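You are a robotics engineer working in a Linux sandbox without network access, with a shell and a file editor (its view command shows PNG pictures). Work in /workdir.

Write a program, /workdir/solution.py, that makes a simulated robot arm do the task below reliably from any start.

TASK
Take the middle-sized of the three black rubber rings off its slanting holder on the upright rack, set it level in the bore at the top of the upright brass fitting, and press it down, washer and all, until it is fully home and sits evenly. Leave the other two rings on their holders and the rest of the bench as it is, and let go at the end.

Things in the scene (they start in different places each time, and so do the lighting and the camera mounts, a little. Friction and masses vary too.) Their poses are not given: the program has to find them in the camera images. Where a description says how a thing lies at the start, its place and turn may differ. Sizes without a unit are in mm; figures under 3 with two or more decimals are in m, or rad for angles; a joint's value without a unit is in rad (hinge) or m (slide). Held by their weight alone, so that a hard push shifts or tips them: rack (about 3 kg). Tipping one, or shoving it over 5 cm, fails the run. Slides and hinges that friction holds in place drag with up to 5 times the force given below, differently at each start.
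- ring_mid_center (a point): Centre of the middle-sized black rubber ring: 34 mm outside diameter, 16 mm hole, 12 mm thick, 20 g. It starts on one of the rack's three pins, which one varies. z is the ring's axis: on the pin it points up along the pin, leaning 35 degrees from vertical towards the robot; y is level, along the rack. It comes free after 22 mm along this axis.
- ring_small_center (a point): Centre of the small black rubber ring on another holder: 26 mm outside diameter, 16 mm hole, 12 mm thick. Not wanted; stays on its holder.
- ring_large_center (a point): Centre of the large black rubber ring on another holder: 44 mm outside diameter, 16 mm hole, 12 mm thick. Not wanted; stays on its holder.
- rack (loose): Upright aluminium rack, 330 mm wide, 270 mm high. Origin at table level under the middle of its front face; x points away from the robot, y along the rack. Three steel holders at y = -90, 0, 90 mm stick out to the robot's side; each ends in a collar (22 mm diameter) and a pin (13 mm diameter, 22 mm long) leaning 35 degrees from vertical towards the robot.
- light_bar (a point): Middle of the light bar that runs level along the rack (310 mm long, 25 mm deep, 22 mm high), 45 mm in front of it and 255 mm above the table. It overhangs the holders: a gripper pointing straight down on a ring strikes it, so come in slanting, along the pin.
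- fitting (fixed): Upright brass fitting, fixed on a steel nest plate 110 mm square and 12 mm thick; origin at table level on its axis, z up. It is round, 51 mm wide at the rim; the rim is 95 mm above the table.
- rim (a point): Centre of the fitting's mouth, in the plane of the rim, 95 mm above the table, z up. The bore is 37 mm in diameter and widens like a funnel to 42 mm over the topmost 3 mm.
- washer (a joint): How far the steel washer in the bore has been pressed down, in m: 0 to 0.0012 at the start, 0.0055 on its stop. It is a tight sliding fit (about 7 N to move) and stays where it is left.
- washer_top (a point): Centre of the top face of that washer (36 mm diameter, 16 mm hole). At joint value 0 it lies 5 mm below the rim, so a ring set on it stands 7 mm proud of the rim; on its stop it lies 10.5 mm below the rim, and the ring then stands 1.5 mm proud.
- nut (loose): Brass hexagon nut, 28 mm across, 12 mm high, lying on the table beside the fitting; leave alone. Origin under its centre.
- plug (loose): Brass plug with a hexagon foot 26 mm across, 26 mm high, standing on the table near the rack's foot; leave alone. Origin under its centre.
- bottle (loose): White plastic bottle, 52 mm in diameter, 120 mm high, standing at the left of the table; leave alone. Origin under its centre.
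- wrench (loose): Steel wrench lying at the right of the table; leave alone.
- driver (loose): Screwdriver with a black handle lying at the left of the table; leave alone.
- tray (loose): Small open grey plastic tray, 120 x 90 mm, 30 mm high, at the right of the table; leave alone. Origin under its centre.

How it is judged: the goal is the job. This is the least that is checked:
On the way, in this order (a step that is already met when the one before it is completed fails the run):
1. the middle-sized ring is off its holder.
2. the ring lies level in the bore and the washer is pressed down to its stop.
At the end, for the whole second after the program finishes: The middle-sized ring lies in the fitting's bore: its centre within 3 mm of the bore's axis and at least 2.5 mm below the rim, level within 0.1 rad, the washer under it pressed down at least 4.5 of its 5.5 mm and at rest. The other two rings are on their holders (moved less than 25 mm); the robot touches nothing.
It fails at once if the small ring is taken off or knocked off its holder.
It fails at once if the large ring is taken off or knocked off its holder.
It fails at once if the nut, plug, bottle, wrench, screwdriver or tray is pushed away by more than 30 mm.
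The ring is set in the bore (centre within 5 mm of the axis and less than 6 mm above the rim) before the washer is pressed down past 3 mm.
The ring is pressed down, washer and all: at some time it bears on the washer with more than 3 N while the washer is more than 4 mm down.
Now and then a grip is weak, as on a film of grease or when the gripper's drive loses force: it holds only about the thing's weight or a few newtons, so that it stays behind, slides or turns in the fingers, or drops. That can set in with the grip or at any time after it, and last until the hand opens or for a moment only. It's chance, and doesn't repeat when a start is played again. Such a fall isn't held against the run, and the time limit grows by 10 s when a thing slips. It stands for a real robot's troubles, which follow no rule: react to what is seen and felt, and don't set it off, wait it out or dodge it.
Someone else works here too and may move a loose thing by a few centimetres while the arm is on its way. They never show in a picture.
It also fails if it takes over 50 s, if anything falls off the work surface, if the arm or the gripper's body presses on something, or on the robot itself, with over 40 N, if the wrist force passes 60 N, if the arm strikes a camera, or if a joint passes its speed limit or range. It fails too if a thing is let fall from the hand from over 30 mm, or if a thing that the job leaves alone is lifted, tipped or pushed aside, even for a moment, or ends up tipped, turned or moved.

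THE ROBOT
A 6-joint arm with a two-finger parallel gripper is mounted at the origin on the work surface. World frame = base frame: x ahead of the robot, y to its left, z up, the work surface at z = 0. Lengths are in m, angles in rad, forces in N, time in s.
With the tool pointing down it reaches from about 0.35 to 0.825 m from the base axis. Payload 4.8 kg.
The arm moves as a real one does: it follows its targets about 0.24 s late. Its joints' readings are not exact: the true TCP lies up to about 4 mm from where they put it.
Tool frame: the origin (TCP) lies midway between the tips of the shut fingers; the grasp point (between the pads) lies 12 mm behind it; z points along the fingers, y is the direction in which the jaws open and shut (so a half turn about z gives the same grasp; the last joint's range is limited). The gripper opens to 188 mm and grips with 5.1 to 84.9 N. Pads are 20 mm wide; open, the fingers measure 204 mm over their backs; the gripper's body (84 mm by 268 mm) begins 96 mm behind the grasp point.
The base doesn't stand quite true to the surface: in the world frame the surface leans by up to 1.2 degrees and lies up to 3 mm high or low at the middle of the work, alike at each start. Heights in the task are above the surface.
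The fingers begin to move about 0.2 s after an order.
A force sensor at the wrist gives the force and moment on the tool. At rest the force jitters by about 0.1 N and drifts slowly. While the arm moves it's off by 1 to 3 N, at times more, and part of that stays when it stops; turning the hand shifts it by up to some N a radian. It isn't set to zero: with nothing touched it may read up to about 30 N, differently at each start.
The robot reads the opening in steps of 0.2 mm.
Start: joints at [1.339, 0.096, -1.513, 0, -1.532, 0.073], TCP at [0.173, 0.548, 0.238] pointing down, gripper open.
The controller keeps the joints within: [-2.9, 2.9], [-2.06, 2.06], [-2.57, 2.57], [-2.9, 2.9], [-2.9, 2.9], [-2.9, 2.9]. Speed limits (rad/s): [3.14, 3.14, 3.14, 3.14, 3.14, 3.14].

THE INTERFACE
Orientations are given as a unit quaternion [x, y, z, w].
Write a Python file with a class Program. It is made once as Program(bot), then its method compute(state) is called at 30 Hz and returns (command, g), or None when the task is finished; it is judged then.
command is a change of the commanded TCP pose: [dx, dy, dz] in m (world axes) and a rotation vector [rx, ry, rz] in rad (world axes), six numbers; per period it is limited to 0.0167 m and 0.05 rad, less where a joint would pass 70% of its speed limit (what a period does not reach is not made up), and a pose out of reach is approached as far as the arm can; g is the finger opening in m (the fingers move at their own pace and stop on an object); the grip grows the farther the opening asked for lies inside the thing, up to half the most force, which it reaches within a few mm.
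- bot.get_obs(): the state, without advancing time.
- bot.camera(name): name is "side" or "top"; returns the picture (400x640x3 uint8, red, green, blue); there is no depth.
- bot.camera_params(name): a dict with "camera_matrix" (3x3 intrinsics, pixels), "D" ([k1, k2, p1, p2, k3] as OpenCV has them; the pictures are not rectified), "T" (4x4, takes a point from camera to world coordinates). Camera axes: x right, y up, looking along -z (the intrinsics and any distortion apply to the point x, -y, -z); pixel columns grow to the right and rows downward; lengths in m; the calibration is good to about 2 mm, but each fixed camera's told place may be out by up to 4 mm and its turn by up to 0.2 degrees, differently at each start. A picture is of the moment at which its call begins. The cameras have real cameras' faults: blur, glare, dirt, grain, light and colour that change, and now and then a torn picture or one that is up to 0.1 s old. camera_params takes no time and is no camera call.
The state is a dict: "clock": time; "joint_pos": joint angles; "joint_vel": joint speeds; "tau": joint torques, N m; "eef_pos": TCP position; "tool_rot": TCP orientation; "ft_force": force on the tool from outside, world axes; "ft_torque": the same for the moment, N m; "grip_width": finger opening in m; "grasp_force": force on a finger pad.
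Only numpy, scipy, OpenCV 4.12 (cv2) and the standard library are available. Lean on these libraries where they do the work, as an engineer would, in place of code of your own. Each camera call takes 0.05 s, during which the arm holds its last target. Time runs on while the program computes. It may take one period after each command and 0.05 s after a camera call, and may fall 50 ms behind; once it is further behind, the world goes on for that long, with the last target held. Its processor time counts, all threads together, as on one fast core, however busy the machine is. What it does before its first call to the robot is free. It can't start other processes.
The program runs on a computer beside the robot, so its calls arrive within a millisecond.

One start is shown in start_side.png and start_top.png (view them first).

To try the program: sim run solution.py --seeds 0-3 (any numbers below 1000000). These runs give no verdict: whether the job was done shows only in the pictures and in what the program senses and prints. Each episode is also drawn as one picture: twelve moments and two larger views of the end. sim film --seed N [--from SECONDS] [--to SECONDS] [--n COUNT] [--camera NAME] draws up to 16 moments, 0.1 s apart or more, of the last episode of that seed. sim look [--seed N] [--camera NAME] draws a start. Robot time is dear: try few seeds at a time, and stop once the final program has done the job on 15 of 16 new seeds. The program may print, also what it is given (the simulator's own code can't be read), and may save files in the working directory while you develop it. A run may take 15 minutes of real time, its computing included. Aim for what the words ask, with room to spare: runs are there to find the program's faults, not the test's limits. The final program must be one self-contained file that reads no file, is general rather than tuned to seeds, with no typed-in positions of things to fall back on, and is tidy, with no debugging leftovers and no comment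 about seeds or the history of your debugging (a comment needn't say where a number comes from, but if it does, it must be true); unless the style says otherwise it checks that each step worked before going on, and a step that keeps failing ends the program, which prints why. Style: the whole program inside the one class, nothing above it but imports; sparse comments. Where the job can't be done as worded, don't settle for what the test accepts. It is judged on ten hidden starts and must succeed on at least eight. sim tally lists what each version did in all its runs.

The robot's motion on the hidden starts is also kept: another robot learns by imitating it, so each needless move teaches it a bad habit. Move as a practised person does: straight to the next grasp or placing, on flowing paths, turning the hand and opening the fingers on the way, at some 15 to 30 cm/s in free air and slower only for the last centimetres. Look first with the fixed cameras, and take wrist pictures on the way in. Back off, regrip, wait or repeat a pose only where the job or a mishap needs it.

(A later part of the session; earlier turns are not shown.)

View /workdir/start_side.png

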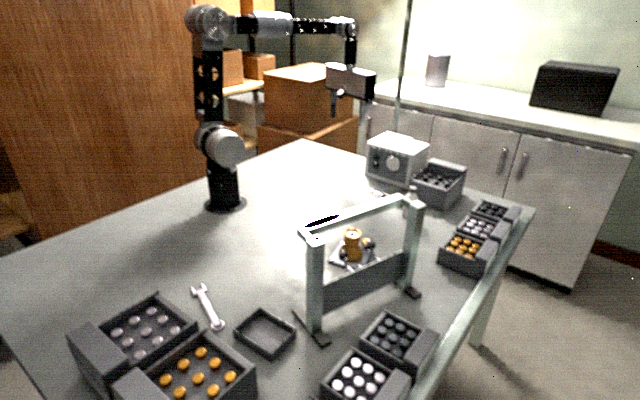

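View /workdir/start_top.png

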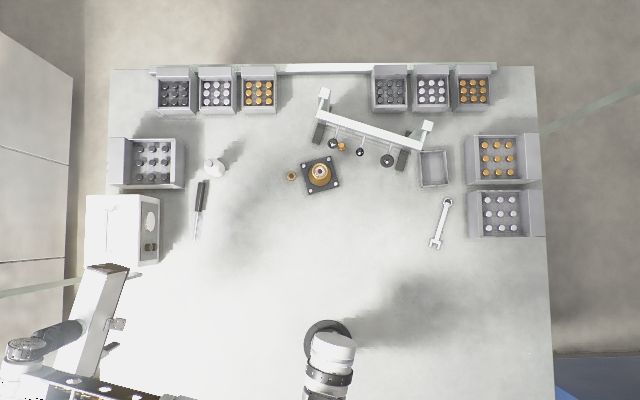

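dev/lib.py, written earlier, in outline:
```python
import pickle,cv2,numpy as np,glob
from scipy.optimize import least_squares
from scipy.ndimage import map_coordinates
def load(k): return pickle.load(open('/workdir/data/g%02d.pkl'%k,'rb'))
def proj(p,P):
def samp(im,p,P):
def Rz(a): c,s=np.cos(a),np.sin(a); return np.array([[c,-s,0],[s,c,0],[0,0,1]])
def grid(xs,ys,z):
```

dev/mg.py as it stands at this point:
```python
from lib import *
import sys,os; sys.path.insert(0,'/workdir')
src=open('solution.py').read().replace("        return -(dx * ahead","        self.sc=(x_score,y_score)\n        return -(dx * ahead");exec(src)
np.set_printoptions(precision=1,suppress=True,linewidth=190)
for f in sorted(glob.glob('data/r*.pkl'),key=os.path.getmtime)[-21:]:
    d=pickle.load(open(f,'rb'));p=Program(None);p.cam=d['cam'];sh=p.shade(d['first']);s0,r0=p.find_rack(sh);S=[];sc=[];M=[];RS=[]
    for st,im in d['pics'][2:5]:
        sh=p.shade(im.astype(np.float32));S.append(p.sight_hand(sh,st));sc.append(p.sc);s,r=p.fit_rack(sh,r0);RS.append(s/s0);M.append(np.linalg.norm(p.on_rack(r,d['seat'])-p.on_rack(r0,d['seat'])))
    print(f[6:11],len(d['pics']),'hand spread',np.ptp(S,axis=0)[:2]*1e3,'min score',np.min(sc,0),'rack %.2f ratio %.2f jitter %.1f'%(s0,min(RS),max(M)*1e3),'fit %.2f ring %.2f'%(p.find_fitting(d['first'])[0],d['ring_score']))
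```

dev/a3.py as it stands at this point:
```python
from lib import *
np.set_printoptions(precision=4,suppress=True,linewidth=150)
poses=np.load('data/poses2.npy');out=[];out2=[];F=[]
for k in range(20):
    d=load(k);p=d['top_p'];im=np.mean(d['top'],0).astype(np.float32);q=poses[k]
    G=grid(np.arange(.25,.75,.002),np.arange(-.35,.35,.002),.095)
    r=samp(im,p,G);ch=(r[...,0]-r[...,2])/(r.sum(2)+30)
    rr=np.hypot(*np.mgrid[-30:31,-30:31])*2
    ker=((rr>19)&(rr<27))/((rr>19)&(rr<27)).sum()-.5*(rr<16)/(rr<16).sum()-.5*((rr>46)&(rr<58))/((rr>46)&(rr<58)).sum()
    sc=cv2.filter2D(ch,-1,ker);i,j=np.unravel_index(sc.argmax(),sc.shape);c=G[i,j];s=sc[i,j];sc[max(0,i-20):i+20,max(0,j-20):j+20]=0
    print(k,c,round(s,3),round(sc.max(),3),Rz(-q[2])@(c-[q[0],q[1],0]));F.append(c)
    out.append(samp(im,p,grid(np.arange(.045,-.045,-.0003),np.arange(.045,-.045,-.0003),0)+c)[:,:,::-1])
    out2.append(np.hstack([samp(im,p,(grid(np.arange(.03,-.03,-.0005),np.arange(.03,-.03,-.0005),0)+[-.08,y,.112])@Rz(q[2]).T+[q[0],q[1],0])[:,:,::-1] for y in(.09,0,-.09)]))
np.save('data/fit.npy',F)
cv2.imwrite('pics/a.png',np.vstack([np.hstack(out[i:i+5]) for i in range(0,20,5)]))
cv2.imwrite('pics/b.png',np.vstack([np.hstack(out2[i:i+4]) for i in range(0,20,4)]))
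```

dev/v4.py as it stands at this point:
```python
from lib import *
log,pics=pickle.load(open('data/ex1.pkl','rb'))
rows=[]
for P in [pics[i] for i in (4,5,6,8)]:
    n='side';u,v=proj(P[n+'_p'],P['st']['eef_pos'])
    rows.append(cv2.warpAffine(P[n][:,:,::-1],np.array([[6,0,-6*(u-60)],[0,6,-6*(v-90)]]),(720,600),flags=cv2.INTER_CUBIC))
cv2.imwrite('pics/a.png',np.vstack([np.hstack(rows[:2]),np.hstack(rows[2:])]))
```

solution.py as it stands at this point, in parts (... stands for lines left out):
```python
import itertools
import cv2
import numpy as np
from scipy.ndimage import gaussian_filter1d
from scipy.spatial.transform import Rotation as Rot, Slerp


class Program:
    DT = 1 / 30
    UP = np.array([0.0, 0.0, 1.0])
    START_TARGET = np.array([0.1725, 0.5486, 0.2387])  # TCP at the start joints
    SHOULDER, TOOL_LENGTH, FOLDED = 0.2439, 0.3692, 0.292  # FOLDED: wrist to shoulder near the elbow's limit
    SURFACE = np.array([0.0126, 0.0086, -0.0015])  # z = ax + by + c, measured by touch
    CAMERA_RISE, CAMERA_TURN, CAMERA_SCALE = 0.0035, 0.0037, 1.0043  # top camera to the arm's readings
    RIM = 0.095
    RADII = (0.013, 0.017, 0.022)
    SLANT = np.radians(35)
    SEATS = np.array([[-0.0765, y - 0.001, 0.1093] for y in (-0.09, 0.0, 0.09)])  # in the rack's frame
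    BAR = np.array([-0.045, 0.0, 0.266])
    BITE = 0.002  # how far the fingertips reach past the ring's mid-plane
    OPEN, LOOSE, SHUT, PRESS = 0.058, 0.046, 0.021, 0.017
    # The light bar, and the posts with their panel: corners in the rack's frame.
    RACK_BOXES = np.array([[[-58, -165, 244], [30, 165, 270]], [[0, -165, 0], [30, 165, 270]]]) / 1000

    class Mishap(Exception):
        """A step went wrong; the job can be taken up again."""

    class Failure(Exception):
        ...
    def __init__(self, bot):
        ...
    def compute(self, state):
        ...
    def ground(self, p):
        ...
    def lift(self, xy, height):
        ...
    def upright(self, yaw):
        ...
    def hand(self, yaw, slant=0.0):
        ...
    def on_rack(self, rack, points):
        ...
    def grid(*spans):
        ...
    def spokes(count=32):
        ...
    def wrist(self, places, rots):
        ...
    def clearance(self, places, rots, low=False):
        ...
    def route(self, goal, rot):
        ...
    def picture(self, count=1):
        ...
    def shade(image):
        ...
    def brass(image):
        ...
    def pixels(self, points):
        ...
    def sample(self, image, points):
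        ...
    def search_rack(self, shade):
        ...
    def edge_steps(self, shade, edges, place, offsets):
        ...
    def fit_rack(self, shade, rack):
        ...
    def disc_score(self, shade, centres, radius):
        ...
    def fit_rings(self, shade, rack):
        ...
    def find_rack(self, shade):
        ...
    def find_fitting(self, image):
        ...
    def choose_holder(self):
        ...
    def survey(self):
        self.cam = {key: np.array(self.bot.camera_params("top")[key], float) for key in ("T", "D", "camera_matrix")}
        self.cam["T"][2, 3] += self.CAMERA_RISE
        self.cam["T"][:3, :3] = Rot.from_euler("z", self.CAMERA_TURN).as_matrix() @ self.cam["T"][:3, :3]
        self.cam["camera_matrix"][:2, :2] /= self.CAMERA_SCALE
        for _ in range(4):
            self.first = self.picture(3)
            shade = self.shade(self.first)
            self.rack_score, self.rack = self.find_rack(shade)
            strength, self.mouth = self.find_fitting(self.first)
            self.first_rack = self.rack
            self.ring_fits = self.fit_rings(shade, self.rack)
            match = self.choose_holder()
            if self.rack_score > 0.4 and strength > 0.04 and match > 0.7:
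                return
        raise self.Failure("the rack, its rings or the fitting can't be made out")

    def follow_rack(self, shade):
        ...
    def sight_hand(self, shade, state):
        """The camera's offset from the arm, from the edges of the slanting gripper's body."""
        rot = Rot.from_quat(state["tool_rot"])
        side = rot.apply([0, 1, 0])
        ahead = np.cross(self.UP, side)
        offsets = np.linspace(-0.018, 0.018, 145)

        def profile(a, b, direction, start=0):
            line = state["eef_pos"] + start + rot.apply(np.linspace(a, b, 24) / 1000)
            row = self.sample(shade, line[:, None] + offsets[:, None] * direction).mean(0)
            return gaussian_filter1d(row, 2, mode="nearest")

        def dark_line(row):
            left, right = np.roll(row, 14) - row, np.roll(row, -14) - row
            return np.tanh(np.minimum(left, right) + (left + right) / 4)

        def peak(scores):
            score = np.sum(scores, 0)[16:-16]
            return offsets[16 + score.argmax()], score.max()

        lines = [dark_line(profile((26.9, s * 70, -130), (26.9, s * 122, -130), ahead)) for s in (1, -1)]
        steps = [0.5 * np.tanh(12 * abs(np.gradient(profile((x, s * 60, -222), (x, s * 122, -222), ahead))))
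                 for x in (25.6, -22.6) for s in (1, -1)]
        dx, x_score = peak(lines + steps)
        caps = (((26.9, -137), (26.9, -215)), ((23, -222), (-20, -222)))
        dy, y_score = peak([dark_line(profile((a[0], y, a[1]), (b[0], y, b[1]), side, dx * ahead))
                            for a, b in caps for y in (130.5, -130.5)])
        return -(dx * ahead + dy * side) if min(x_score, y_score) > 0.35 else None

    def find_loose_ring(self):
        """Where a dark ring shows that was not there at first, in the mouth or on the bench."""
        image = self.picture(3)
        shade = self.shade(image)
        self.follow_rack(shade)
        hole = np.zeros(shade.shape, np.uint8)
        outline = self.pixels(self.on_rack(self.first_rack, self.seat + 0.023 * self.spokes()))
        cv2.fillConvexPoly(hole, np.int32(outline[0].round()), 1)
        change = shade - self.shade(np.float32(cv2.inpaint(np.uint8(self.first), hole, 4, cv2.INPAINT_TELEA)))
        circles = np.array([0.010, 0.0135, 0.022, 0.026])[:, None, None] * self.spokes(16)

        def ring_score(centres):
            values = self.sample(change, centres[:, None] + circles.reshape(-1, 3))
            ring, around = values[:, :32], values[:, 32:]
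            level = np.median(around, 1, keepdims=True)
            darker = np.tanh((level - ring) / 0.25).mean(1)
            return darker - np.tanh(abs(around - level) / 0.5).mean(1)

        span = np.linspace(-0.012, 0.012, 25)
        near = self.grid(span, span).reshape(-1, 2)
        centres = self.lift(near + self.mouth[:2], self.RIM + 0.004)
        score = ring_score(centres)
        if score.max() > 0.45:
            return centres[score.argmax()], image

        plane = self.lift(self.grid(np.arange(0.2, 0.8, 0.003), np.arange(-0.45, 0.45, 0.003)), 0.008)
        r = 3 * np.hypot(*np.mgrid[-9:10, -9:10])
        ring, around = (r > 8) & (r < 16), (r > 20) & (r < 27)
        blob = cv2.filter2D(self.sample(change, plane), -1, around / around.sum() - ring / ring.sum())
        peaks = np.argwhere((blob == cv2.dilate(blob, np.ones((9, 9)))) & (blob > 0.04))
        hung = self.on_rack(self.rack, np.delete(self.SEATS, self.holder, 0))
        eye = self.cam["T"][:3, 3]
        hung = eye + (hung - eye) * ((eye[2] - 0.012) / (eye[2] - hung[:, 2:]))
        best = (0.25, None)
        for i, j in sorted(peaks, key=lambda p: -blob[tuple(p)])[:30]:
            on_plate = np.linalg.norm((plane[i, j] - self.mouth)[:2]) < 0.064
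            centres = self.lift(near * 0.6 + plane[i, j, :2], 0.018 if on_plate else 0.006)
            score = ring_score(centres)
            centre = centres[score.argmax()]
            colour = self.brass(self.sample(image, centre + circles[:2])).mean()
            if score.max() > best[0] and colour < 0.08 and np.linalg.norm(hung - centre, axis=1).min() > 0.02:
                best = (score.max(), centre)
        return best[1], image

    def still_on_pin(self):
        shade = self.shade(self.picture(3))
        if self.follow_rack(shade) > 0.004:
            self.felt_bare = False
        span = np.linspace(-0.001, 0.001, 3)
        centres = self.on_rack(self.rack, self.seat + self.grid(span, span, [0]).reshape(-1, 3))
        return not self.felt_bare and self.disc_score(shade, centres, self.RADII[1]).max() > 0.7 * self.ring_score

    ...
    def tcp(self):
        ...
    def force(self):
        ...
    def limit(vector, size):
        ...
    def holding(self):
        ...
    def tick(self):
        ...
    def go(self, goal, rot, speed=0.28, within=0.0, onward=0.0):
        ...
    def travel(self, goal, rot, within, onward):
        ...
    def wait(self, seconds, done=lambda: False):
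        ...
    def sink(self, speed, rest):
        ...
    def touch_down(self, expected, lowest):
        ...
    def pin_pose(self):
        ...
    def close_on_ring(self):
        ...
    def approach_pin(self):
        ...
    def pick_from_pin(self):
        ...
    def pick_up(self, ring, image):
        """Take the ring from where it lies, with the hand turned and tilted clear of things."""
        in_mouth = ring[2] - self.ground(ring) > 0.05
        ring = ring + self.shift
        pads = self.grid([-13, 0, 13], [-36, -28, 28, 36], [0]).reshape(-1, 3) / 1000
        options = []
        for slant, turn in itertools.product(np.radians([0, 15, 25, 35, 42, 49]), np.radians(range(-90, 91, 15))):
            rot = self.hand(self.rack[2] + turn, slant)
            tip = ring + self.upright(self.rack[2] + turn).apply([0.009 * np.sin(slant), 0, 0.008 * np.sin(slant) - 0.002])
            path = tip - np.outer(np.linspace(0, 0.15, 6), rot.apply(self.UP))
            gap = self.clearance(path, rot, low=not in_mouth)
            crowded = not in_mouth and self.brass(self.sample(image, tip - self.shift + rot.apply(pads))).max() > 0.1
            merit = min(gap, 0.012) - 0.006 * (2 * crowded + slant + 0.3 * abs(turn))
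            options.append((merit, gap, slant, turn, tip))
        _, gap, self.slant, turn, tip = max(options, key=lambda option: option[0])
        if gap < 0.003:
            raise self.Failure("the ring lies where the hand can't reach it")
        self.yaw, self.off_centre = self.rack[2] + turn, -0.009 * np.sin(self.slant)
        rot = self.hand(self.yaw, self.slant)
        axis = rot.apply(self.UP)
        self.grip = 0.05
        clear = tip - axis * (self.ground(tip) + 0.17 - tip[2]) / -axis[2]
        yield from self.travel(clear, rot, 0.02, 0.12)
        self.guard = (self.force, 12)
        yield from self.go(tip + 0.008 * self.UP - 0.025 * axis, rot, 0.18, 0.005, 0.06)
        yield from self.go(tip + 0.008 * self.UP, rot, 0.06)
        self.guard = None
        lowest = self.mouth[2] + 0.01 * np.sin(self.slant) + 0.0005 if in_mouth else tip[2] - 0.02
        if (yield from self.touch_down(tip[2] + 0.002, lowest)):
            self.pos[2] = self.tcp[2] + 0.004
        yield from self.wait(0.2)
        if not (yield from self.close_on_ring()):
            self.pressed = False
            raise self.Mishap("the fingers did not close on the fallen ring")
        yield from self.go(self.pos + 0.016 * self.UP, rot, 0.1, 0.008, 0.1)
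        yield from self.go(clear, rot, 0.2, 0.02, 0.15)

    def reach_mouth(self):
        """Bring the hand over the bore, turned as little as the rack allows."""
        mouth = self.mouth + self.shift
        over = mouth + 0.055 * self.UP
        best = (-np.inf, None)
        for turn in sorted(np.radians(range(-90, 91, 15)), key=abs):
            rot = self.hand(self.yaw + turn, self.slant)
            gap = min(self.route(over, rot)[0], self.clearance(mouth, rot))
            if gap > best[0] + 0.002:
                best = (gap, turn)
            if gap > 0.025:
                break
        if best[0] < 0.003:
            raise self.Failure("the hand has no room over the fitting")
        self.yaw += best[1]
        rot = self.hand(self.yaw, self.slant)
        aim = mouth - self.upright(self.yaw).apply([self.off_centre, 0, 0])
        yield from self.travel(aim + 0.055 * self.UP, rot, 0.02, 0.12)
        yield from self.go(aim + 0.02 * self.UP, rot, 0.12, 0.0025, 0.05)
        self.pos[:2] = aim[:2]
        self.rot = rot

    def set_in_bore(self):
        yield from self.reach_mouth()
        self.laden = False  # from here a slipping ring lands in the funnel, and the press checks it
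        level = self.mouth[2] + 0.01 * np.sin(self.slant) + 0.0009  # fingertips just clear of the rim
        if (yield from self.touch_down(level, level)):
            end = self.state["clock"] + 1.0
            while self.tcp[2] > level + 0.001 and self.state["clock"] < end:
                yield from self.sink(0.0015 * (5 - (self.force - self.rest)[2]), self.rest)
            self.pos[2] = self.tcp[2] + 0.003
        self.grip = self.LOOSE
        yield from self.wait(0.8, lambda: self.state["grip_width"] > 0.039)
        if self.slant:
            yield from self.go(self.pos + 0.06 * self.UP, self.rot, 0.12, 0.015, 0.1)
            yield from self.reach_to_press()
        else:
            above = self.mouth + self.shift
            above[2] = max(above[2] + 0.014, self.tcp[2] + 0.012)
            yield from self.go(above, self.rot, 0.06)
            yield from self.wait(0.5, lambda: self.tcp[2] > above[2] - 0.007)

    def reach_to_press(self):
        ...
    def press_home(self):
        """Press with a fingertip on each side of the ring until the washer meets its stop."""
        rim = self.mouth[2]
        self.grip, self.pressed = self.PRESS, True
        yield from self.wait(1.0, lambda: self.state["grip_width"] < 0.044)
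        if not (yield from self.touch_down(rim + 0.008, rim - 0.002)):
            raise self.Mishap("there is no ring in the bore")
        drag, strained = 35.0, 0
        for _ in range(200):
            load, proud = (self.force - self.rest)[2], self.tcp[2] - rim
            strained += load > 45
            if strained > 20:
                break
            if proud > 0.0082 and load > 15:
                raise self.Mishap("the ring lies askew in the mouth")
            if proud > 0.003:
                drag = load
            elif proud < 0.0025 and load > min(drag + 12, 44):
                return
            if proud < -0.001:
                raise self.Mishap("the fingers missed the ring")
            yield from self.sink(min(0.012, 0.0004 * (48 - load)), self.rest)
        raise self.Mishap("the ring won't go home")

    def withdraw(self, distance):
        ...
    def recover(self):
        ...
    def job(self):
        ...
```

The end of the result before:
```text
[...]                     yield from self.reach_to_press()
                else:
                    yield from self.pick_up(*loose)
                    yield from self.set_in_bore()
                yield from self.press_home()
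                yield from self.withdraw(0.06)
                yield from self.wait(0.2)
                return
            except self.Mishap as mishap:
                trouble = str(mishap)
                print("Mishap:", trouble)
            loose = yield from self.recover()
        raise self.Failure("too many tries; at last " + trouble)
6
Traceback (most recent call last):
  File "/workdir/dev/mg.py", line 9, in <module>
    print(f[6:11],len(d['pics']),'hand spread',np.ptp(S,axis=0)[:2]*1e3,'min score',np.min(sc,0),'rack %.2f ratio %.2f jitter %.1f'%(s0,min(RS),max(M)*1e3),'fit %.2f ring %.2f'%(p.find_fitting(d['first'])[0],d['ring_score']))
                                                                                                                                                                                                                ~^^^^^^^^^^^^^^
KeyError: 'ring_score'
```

```bash
cd /workdir; python3 - <<'E'
s=open('solution.py').read()
def rep(a,b):
    global s
    assert s.count(a)==1,a
    s=s.replace(a,b)
rep('''            end = self.state["clock"] + 1.0
            while self.tcp[2] > level + 0.001 and self.state["clock"] < end:
                yield from self.sink(0.0015 * (5 - (self.force - self.rest)[2]), self.rest)
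''','''            borne = 0.0
            while self.tcp[2] > level + 0.001 and borne < 0.8:
                load = (self.force - self.rest)[2]
                borne += self.DT if load > 2 else self.DT / 5
                yield from self.sink(0.0015 * (5 - load), self.rest)
''')
rep('''            if proud > 0.003:
''','''            if proud < 0.0003:
                raise self.Mishap("the fingers found no ring to press")
            if proud > 0.003:
''')
rep('''            if proud < -0.001:
                raise self.Mishap("the fingers missed the ring")
''','')
rep('''        self.cam = {key: np.array(self.bot.camera_params("top")[key], float) for key in ("T", "D", "camera_matrix")}
''','''        told = self.bot.camera_params("top")
        self.cam = {key: np.array(told[key], float) for key in ("T", "D", "camera_matrix")}
''')
rep('''        change = shade - self.shade(np.float32(cv2.inpaint(np.uint8(self.first), hole, 4, cv2.INPAINT_TELEA)))
''','''        ringless = cv2.inpaint(np.uint8(self.first), hole, 4, cv2.INPAINT_TELEA)
        change = shade - self.shade(np.float32(ringless))
''')
rep('''        return not self.felt_bare and self.disc_score(shade, centres, self.RADII[1]).max() > 0.7 * self.ring_score
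''','''        score = self.disc_score(shade, centres, self.RADII[1]).max()
        return score > 0.7 * self.ring_score and not self.felt_bare
''')
rep('''        for slant, turn in itertools.product(np.radians([0, 15, 25, 35, 42, 49]), np.radians(range(-90, 91, 15))):
''','''        for slant, turn in itertools.product(np.radians([0, 15, 25, 35, 42, 49]), self.TURNS):
''')
rep('''            tip = ring + self.upright(self.rack[2] + turn).apply([0.009 * np.sin(slant), 0, 0.008 * np.sin(slant) - 0.002])
''','''            lead = np.sin(slant) * np.array([0.009, 0, 0.008])  # puts the pads' low corner at the ring
            tip = ring + self.upright(self.rack[2] + turn).apply(lead) - self.BITE * self.UP
''')
rep('''            crowded = not in_mouth and self.brass(self.sample(image, tip - self.shift + rot.apply(pads))).max() > 0.1
''','''            landing = self.sample(image, tip - self.shift + rot.apply(pads))
            crowded = not in_mouth and self.brass(landing).max() > 0.1
''')
rep("sorted(np.radians(range(-90, 91, 15)), key=abs)","self.TURNS")
rep('''    OPEN, LOOSE''','''    TURNS = np.radians(sorted(range(-90, 91, 15), key=abs))
    OPEN, LOOSE''')
rep('''    SHOULDER, TOOL_LENGTH, FOLDED = 0.2439, 0.3692, 0.292  # FOLDED: wrist to shoulder near the elbow's limit
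''','''    SHOULDER, TOOL_LENGTH = 0.2439, 0.3692
    FOLDED = 0.292  # wrist to shoulder, just short of the elbow's limit
''')
open('solution.py','w').write(s)
E
sed -i "s/ ring %.2f'%(p.find_fitting(d\['first'\])\[0\],d\['ring_score'\])/'%(p.find_fitting(d['first'])[0])/" dev/mg.py; python3 dev/mg.py; awk 'length>110' solution.py; sed -n 1,125p solution.py
```

```text
10262 5 hand spread [0.3 0.2] min score [1.4 1.2] rack 0.86 ratio 1.00 jitter 0.0 fit 0.16
17966 5 hand spread [0. 0.] min score [1.4 1.3] rack 0.84 ratio 1.01 jitter 0.0 fit 0.16
21986 5 hand spread [0.2 0.3] min score [1.3 1.2] rack 0.91 ratio 1.00 jitter 0.0 fit 0.15
07003 5 hand spread [0.3 0.1] min score [1.5 1.6] rack 0.94 ratio 0.99 jitter 0.2 fit 0.15
03275 5 hand spread [0.2 0.4] min score [1.6 1.5] rack 0.92 ratio 1.00 jitter 0.0 fit 0.14
01219 5 hand spread [0.5 0.6] min score [1.2 2. ] rack 0.84 ratio 1.00 jitter 0.2 fit 0.15
04882 5 hand spread [0.2 0.4] min score [1.4 1.6] rack 0.87 ratio 0.99 jitter 0.0 fit 0.16
09160 5 hand spread [0.1 0.3] min score [1.5 2.2] rack 0.92 ratio 1.00 jitter 0.3 fit 0.16
15191 9 hand spread [0.  0.1] min score [1.2 0.5] rack 0.85 ratio 1.00 jitter 0.0 fit 0.12
03630 9 hand spread [0.6 0.5] min score [0.9 2. ] rack 0.89 ratio 1.00 jitter 0.0 fit 0.15
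17484 5 hand spread [0.  0.4] min score [1.2 1.1] rack 0.90 ratio 1.00 jitter 0.0 fit 0.14
06857 10 hand spread [0.3 0.5] min score [1.2 1.2] rack 0.90 ratio 0.99 jitter 0.0 fit 0.12
00986 8 hand spread [0.1 0.2] min score [1.6 1.5] rack 0.92 ratio 1.01 jitter 0.0 fit 0.16
24703 7 hand spread [0.  0.3] min score [1.8 2.6] rack 0.92 ratio 1.00 jitter 0.0 fit 0.13
09651 7 hand spread [0.3 0.5] min score [1.4 0.9] rack 0.92 ratio 1.00 jitter 0.0 fit 0.14
13524 5 hand spread [0.3 0.4] min score [1.5 1.2] rack 0.91 ratio 1.00 jitter 0.0 fit 0.15
10356 8 hand spread [0.2 0.5] min score [1.7 1.8] rack 0.84 ratio 0.99 jitter 0.0 fit 0.14
11994 12 hand spread [0.2 0.1] min score [1.6 2.5] rack 0.85 ratio 1.00 jitter 0.0 fit 0.15
19517 5 hand spread [0.  0.7] min score [0.6 0.5] rack 0.92 ratio 1.00 jitter 0.0 fit 0.08
19972 8 hand spread [1.9 1.2] min score [0.9 1.8] rack 0.81 ratio 0.99 jitter 0.0 fit 0.16
03090 12 hand spread [0.3 0.1] min score [1.4 2.1] rack 0.80 ratio 1.00 jitter 0.0 fit 0.15
            a, b = (self.sample(shade, centres[:, None] + spokes * x - depth * self.UP) for x in (bright, dark))
import itertools

import cv2
import numpy as np
from scipy.ndimage import gaussian_filter1d
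from scipy.spatial.transform import Rotation as Rot, Slerp


class Program:
    DT = 1 / 30
    UP = np.array([0.0, 0.0, 1.0])
    START_TARGET = np.array([0.1725, 0.5486, 0.2387])  # TCP at the start joints
    SHOULDER, TOOL_LENGTH = 0.2439, 0.3692
    FOLDED = 0.292  # wrist to shoulder, just short of the elbow's limit
    SURFACE = np.array([0.0126, 0.0086, -0.0015])  # z = ax + by + c, measured by touch
    CAMERA_RISE, CAMERA_TURN, CAMERA_SCALE = 0.0035, 0.0037, 1.0043  # top camera to the arm's readings
    RIM = 0.095
    RADII = (0.013, 0.017, 0.022)
    SLANT = np.radians(35)
    SEATS = np.array([[-0.0765, y - 0.001, 0.1093] for y in (-0.09, 0.0, 0.09)])  # in the rack's frame
    BAR = np.array([-0.045, 0.0, 0.266])
    BITE = 0.002  # how far the fingertips reach past the ring's mid-plane
    TURNS = np.radians(sorted(range(-90, 91, 15), key=abs))
    OPEN, LOOSE, SHUT, PRESS = 0.058, 0.046, 0.021, 0.017
    # The light bar, and the posts with their panel: corners in the rack's frame.
    RACK_BOXES = np.array([[[-58, -165, 244], [30, 165, 270]], [[0, -165, 0], [30, 165, 270]]]) / 1000

    class Mishap(Exception):
        """A step went wrong; the job can be taken up again."""

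    class Failure(Exception):
        """The job can't go on."""

    def __init__(self, bot):
        self.bot = bot
        self.steps = None
        self.grip = self.OPEN
        self.vel = np.zeros(3)
        self.spin = np.zeros(3)
        self.shift = np.zeros(3)  # where the arm puts a point minus where the camera does
        self.laden = self.pressed = self.felt_bare = False
        self.guard = None
        self.orders = list(itertools.permutations(range(3)))
        body = self.grid(np.linspace(-30, 30, 4), np.linspace(-134, 134, 15), np.linspace(-222, -122, 6))
        slides = self.grid([-42, -20, 0, 27], np.linspace(-70, 70, 9), [-108])
        fingers = self.grid([-10, 10], [-31, 31], np.linspace(-108, 0, 8))
        wrist = self.grid([-30, 30], [-30, 30], [-250, -280, -310, -340])
        self.hull = np.vstack([part.reshape(-1, 3) for part in (body, slides, fingers, wrist)]) / 1000

    def compute(self, state):
        self.state = state
        if self.steps is None:
            self.pos = self.START_TARGET.copy()
            self.rot = Rot.from_quat(state["tool_rot"])
            self.steps = self.job()
        pos, rot = self.pos.copy(), self.rot
        try:
            next(self.steps)
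        except StopIteration:
            return None
        except self.Failure as why:
            print("Stopped:", why)
            return None
        wrist = self.wrist(self.pos, self.rot)
        self.pos = self.pos + wrist * max(self.FOLDED / np.linalg.norm(wrist) - 1, 0)
        return np.r_[self.pos - pos, (self.rot * rot.inv()).as_rotvec()], self.grip

    # Geometry

    def ground(self, p):
        return p[..., 0] * self.SURFACE[0] + p[..., 1] * self.SURFACE[1] + self.SURFACE[2]

    def lift(self, xy, height):
        p = np.zeros(np.shape(xy)[:-1] + (3,))
        p[..., :2] = np.asarray(xy)[..., :2]
        p[..., 2] = self.ground(p) + height
        return p

    def upright(self, yaw):
        lean = Rot.from_rotvec([self.SURFACE[1], -self.SURFACE[0], 0])
        return lean * Rot.from_euler("z", yaw)

    def hand(self, yaw, slant=0.0):
        return self.upright(yaw) * Rot.from_euler("xy", [np.pi, -slant])

    def on_rack(self, rack, points):
        return points @ self.upright(rack[2]).as_matrix().T + self.lift(rack[:2], 0)

    @staticmethod
    def grid(*spans):
        return np.stack(np.meshgrid(*spans, indexing="ij"), -1)

    @staticmethod
    def spokes(count=32):
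        angle = np.linspace(0, 2 * np.pi, count, endpoint=False)
        return np.c_[np.cos(angle), np.sin(angle), 0 * angle]

    def wrist(self, places, rots):
        """From the shoulder to the wrist."""
        return places - rots.apply(self.UP) * self.TOOL_LENGTH - self.SHOULDER * self.UP

    def clearance(self, places, rots, low=False):
        """The hand's least room to the rack and the elbow's limit; if `low`, also to holders and fitting."""
        points = np.reshape(places, (-1, 1, 3)) - self.shift + self.hull @ rots.inv().as_matrix()
        points = points.reshape(-1, 3)
        local = (points - self.lift(self.rack[:2], 0)) @ self.upright(self.rack[2]).as_matrix()
        boxes = list(self.RACK_BOXES)
        if low:
            for (x, y, z), r in zip(self.SEATS, np.take(self.RADII, self.order)):
                boxes.append(([x - r, y - r, z - 0.03], [0, y + r, z + 0.018]))
        gaps = [np.linalg.norm(local - np.clip(local, a, b), axis=1).min() for a, b in boxes]
        gaps.append(4 * (np.linalg.norm(self.wrist(places, rots), axis=-1).min() - self.FOLDED))
        if low:
            d = points - self.mouth
            beside = np.hypot(d[:, 0], d[:, 1]) - np.interp(d[:, 2], [-0.07, -0.04], [0.038, 0.026])
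            gaps.append(np.maximum(beside, d[:, 2]).min())
        return min(gaps)

    def route(self, goal, rot):
        """Poses that lead to the goal, bowed away from the rack if need be; and their clearance."""
        turn = Slerp([0, 1], Rot.concatenate([self.rot, rot]))
        away = self.upright(self.rack[2]).apply([-1, 0, 0])
        share = np.linspace(0.1, 1, 10)
        best = (-np.inf, None)
        for bow in (0, 0.04, 0.08, 0.12):
```

```bash
cd /workdir; python3 - <<'E'
s=open('solution.py').read()
s=s.replace("min(x_score, y_score) > 0.35","min(x_score, y_score) > 0.2")
s=s.replace('''            a, b = (self.sample(shade, centres[:, None] + spokes * x - depth * self.UP) for x in (bright, dark))
''','''            middles = centres[:, None] - depth * self.UP
            a, b = (self.sample(shade, middles + spokes * radius) for radius in (bright, dark))
''')
open('solution.py','w').write(s)
E
cat > dev/pl.py <<'E'
from lib import *
import sys; sys.path.insert(0,'/workdir')
from solution import Program,Rot
L=[(a,np.r_[b[:2],.1]) for a,b in zip(np.load('data/poses2.npy'),np.load('data/fit.npy'))]
for f in glob.glob('data/r*.pkl'):
    d=pickle.load(open(f,'rb'));L.append((d.get('first_rack',d['rack']),d['mouth']))
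L+=[(np.array([x,y,a]),np.array([.38,-.25,.1])) for x in(.56,.72) for y in(-.17,.17) for a in(-.56,0,.56)]
res=[]
for rack,m in L:
  for h in range(3):
    p=Program(None);p.rack=rack;p.mouth=m;p.seat=p.SEATS[h];p.pos=p.START_TARGET.copy();p.rot=Rot.from_quat([.8072,.5902,0,0]);p.slant=0;p.yaw=rack[2];p.off_centre=0
    ring,rot,ax=p.pin_pose()
    def run(g):
        c=[];w=[]
        for _ in g: w.append(np.linalg.norm(p.wrist(p.pos,p.rot)));F=p.FOLDED;p.FOLDED=0;c.append(p.clearance(p.pos,p.rot));p.FOLDED=F
        return min(c),min(w)
    b1=len(p.route(ring-.13*ax,rot)[1]);c1=run(p.travel(ring-.13*ax,rot,.06,.2));c2=run(p.go(ring-.058*ax,rot,.2,.012,.07))
    p.pos=ring-.036*ax;p.rot=rot;p.vel=-.09*ax;p.spin*=0;q=p.pos.copy()
    g=p.reach_mouth();next(g);b2=len(p.route(m+[0,0,.055],p.hand(p.yaw))[1]);c3=run(g)
    res.append([b1,c1[0],min(c1[1],c2[1]),b2,c3[0],c3[1],np.degrees(p.yaw-rack[2]),*rack])
res=np.array(res);np.set_printoptions(precision=3,suppress=True,linewidth=150);print(len(res),res.min(0));print(res[(res[:,0]>0)|(res[:,3]>0)|(res[:,6]!=0)|(res[:,4]<.02)|(res[:,1]<.02)|(res[:,2]<.295)])
E
python3 dev/pl.py
```

```text
192 [ 0.     0.035  0.317  0.     0.012  0.319  0.     0.56  -0.17  -0.56 ]
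[[ 0.     0.118  0.341  0.     0.031  0.338 30.     0.57   0.138 -0.23 ]
 [ 0.     0.122  0.394  3.     0.041  0.382 30.     0.57   0.138 -0.23 ]
 [ 0.     0.131  0.458  3.     0.034  0.411 30.     0.57   0.138 -0.23 ]
 [ 0.     0.118  0.344  0.     0.033  0.342 30.     0.574  0.14  -0.232]
 [ 0.     0.126  0.398  3.     0.044  0.384 30.     0.574  0.14  -0.232]
 [ 0.     0.131  0.462  3.     0.038  0.412 30.     0.574  0.14  -0.232]
 [ 3.     0.047  0.391  0.     0.082  0.516  0.     0.56  -0.17   0.56 ]
 [ 0.     0.131  0.416  3.     0.037  0.339  0.     0.56   0.17  -0.56 ]
 [ 0.     0.136  0.493  3.     0.03   0.361 15.     0.56   0.17  -0.56 ]
 [ 0.     0.135  0.573  3.     0.012  0.383 15.     0.56   0.17  -0.56 ]
 [ 0.     0.14   0.622  3.     0.049  0.473  0.     0.72   0.17  -0.56 ]]
```

```bash
cd /workdir; sim run solution.py --seeds 100-107 | grep -v drawn
```

```text
seed 100: ran (12.87 s, 0.29 s of it while the program computed)
  peaks (forces smoothed over 0.04 s; joint_speed as a share of its limit): {'wrist_N': 28.49, 'joint_speed': 0.34}
seed 101: ran (12.64 s, 0.16 s of it while the program computed)
  peaks (forces smoothed over 0.04 s; joint_speed as a share of its limit): {'wrist_N': 28.64, 'joint_speed': 0.34}
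seed 102: ran (13.47 s, 0.12 s of it while the program computed)
  peaks (forces smoothed over 0.04 s; joint_speed as a share of its limit): {'wrist_N': 28.46, 'joint_speed': 0.31}
seed 103: ran (13.54 s, 0.12 s of it while the program computed)
  peaks (forces smoothed over 0.04 s; joint_speed as a share of its limit): {'wrist_N': 29.9, 'joint_speed': 0.3}
seed 104: ran (13.15 s, 0.17 s of it while the program computed)
  peaks (forces smoothed over 0.04 s; joint_speed as a share of its limit): {'wrist_N': 29.73, 'joint_speed': 0.38}
seed 105: ran (13.15 s, 0.27 s of it while the program computed)
  peaks (forces smoothed over 0.04 s; joint_speed as a share of its limit): {'wrist_N': 30.72, 'joint_speed': 0.38}
seed 106: ran (13.38 s, 0.3 s of it while the program computed)
  peaks (forces smoothed over 0.04 s; joint_speed as a share of its limit): {'wrist_N': 29.3, 'joint_speed': 0.3}
seed 107: ran (12.92 s, 0.11 s of it while the program computed)
  peaks (forces smoothed over 0.04 s; joint_speed as a share of its limit): {'wrist_N': 29.67, 'joint_speed': 0.31}
8 run
```

```bash
cd /workdir; sim run solution.py --seeds 108-115 | grep -v drawn; sim tally | tail -4; python3 - <<'E'
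import cv2,glob,numpy as np
ims=[]
for s in range(100,116):
    im=cv2.imread(glob.glob('pics/film_*_%d.png'%s)[0]);a=im[675+70:675+290,170:440];b=im[675+170:675+390,760:1040]
    r=cv2.resize(np.hstack([a,b]),None,fx=1.15,fy=1.15,interpolation=cv2.INTER_CUBIC);cv2.putText(r,str(s),(5,20),0,.7,(0,0,255),2);ims.append(r)
ims+=[ims[0]*0]*2
cv2.imwrite('pics/a.png',np.vstack([np.hstack(ims[i:i+3]) for i in range(0,18,3)]))
E
```

View /workdir/pics/a.png

```text
seed 108: ran (13.36 s, 0.14 s of it while the program computed)
  peaks (forces smoothed over 0.04 s; joint_speed as a share of its limit): {'wrist_N': 28.37, 'joint_speed': 0.36}
seed 109: ran (12.84 s, 0.09 s of it while the program computed)
  peaks (forces smoothed over 0.04 s; joint_speed as a share of its limit): {'wrist_N': 28.85, 'joint_speed': 0.35}
seed 110: ran (13.74 s, 0.29 s of it while the program computed)
  peaks (forces smoothed over 0.04 s; joint_speed as a share of its limit): {'wrist_N': 28.82, 'joint_speed': 0.26}
seed 111: ran (12.77 s, 0.12 s of it while the program computed)
  peaks (forces smoothed over 0.04 s; joint_speed as a share of its limit): {'wrist_N': 28.74, 'joint_speed': 0.37}
seed 112: ran (12.42 s, 0.11 s of it while the program computed)
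  peaks (forces smoothed over 0.04 s; joint_speed as a share of its limit): {'wrist_N': 27.44, 'joint_speed': 0.41}
seed 113: ran (13.62 s, 0.14 s of it while the program computed)
  peaks (forces smoothed over 0.04 s; joint_speed as a share of its limit): {'wrist_N': 29.18, 'joint_speed': 0.38}
seed 114: ran (13.64 s, 0.12 s of it while the program computed)
  peaks (forces smoothed over 0.04 s; joint_speed as a share of its limit): {'wrist_N': 29.89, 'joint_speed': 0.3}
seed 115: ran (13.51 s, 0.19 s of it while the program computed)
  peaks (forces smoothed over 0.04 s; joint_speed as a share of its limit): {'wrist_N': 23.53, 'joint_speed': 0.4}
8 run
version 24, dev/t.py: 1 runs, on seeds 39; peak wrist force 30 N, highest fall 2 mm, largest shift of a thing to be left alone 0 mm
version 25, dev/t.py: 1 runs, on seeds 38; peak wrist force 30 N, highest fall 90 mm, largest shift of a thing to be left alone 0 mm
version 26, dev/t.py: 1 runs, on seeds 40; peak wrist force 27 N, highest fall 112 mm, largest shift of a thing to be left alone 5 mm
version 27, solution.py as it stands: 16 runs, on seeds 100-115; peak wrist force 31 N, highest fall 1 mm, largest shift of a thing to be left alone 0 mm
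```

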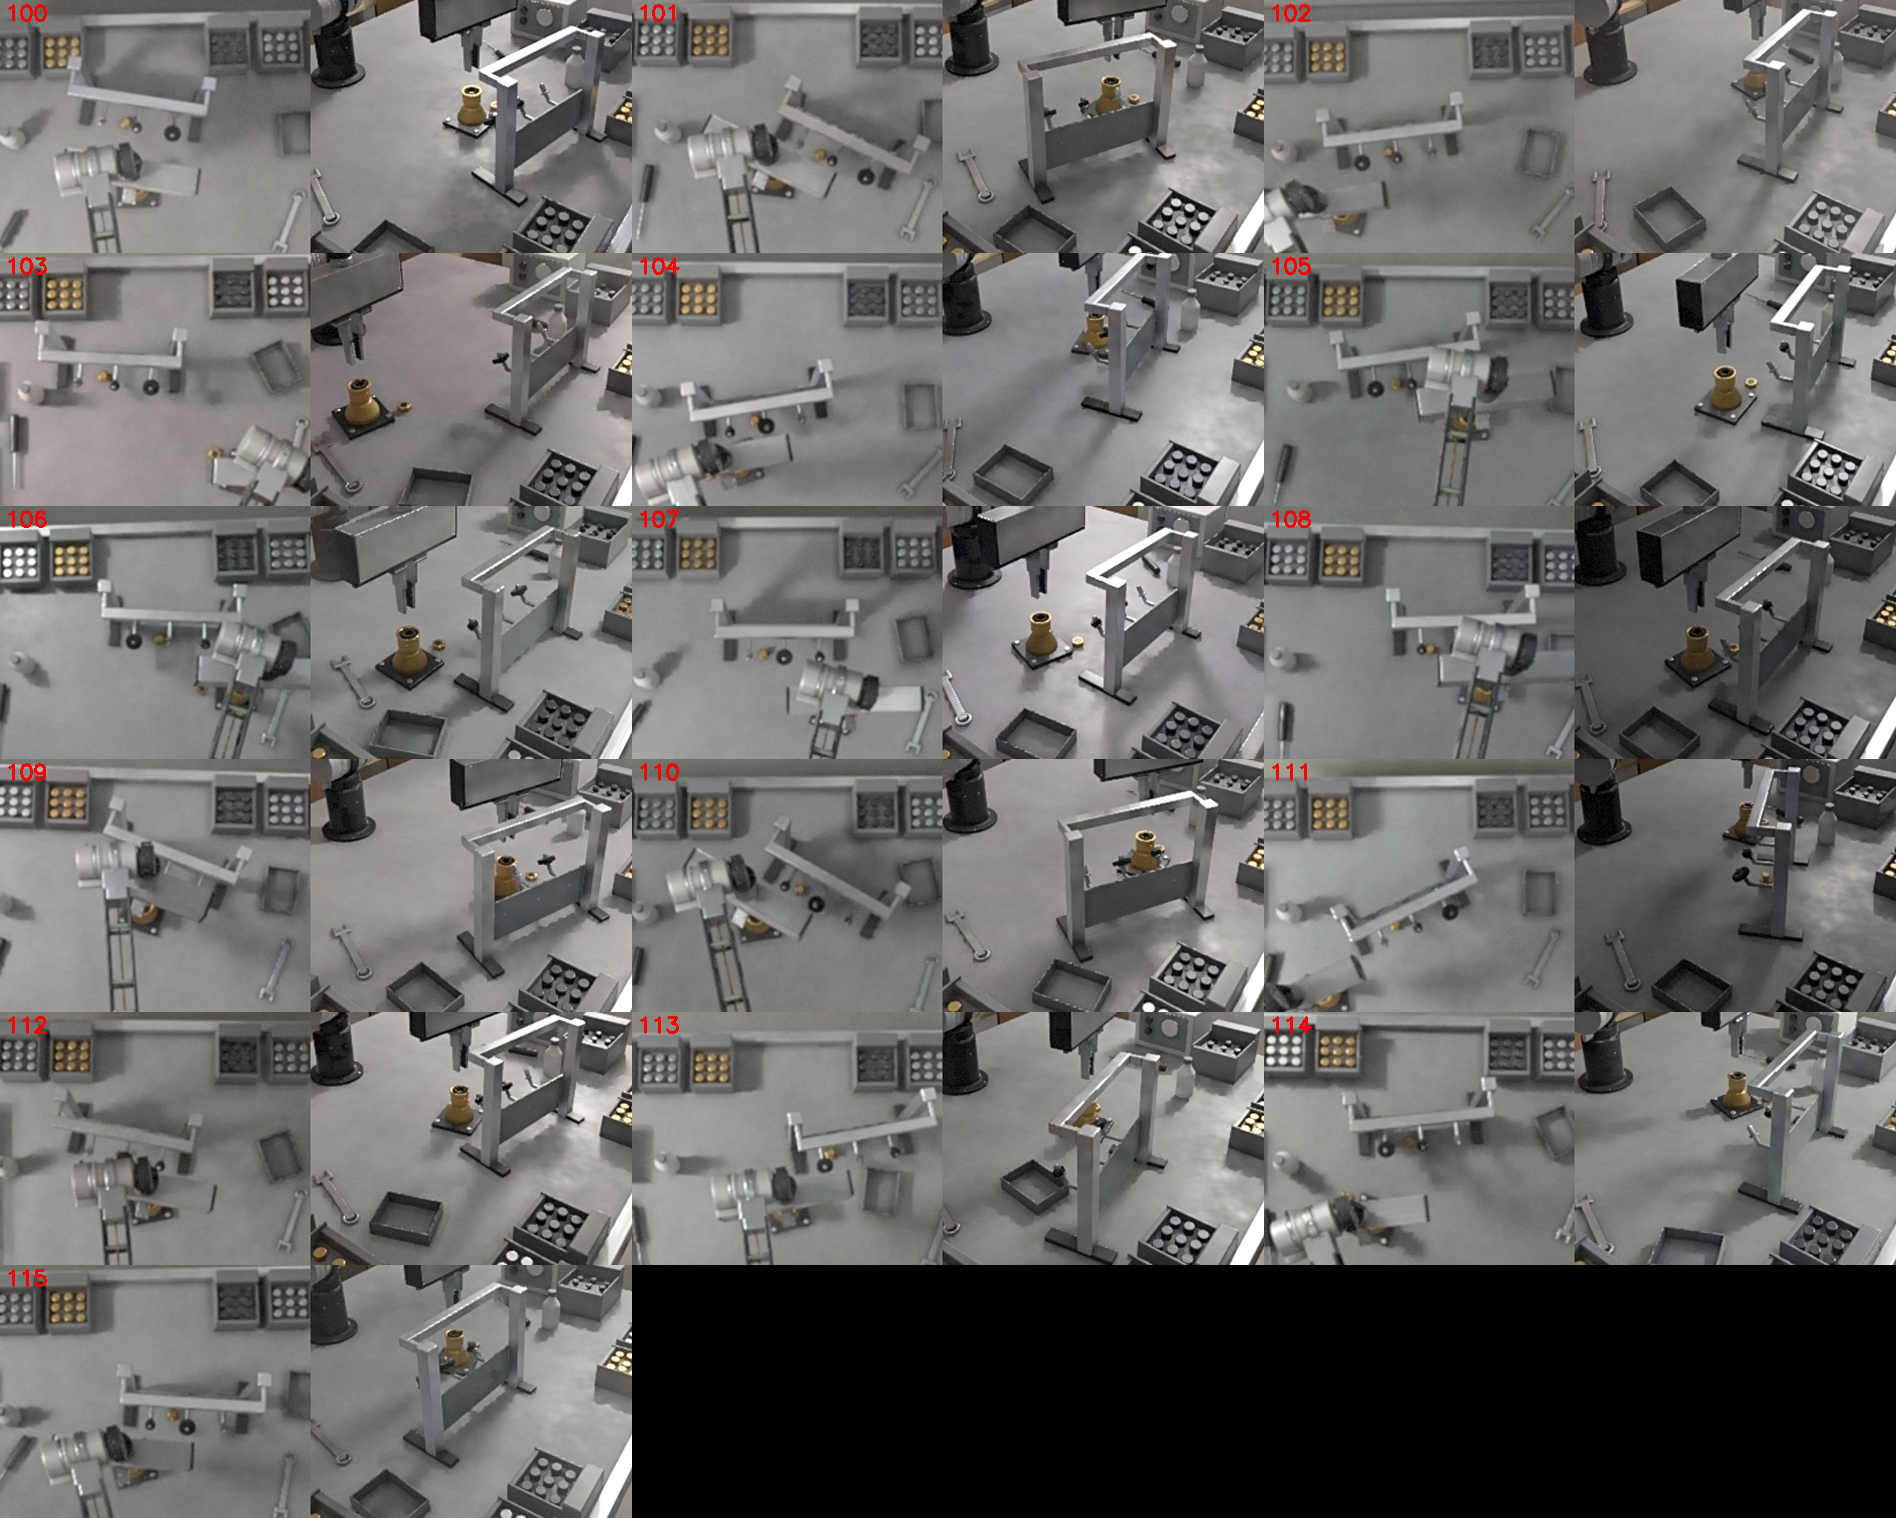

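```bash
cd /workdir; sim tally; grep -n "print\|open(\|seed" solution.py
```

```text
versions 1-15: 55 runs
version 16, dev/t.py: 1 runs, on seeds 33; peak wrist force 27 N, highest fall 33 mm, largest shift of a thing to be left alone 8 mm
version 17, dev/t.py: 1 runs, on seeds 34; peak wrist force 29 N, highest fall 33 mm, largest shift of a thing to be left alone 0 mm
version 18, dev/t.py: 1 runs, on seeds 35; peak wrist force 29 N, highest fall 9 mm, largest shift of a thing to be left alone 0 mm
version 19, dev/t.py: 1 runs, on seeds 29; peak wrist force 17 N, highest fall 102 mm, largest shift of a thing to be left alone 0 mm
version 20, dev/t.py: 1 runs, on seeds 36; peak wrist force 17 N, highest fall 34 mm, largest shift of a thing to be left alone 8 mm
version 21, dev/t.py: 1 runs, on seeds 37; peak wrist force 48 N, highest fall 0 mm, largest shift of a thing to be left alone 0 mm
version 22, dev/t.py: 1 runs, on seeds 38; peak wrist force 30 N, highest fall 72 mm, largest shift of a thing to be left alone 18 mm
version 23, dev/t.py: 1 runs, on seeds 29; peak wrist force 3 N, highest fall 91 mm, largest shift of a thing to be left alone 0 mm
version 24, dev/t.py: 1 runs, on seeds 39; peak wrist force 30 N, highest fall 2 mm, largest shift of a thing to be left alone 0 mm
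version 25, dev/t.py: 1 runs, on seeds 38; peak wrist force 30 N, highest fall 90 mm, largest shift of a thing to be left alone 0 mm
version 26, dev/t.py: 1 runs, on seeds 40; peak wrist force 27 N, highest fall 112 mm, largest shift of a thing to be left alone 5 mm
version 27, solution.py as it stands: 16 runs, on seeds 100-115; peak wrist force 31 N, highest fall 1 mm, largest shift of a thing to be left alone 0 mm
62:            print("Stopped:", why)
700:                print("Mishap:", trouble)
```

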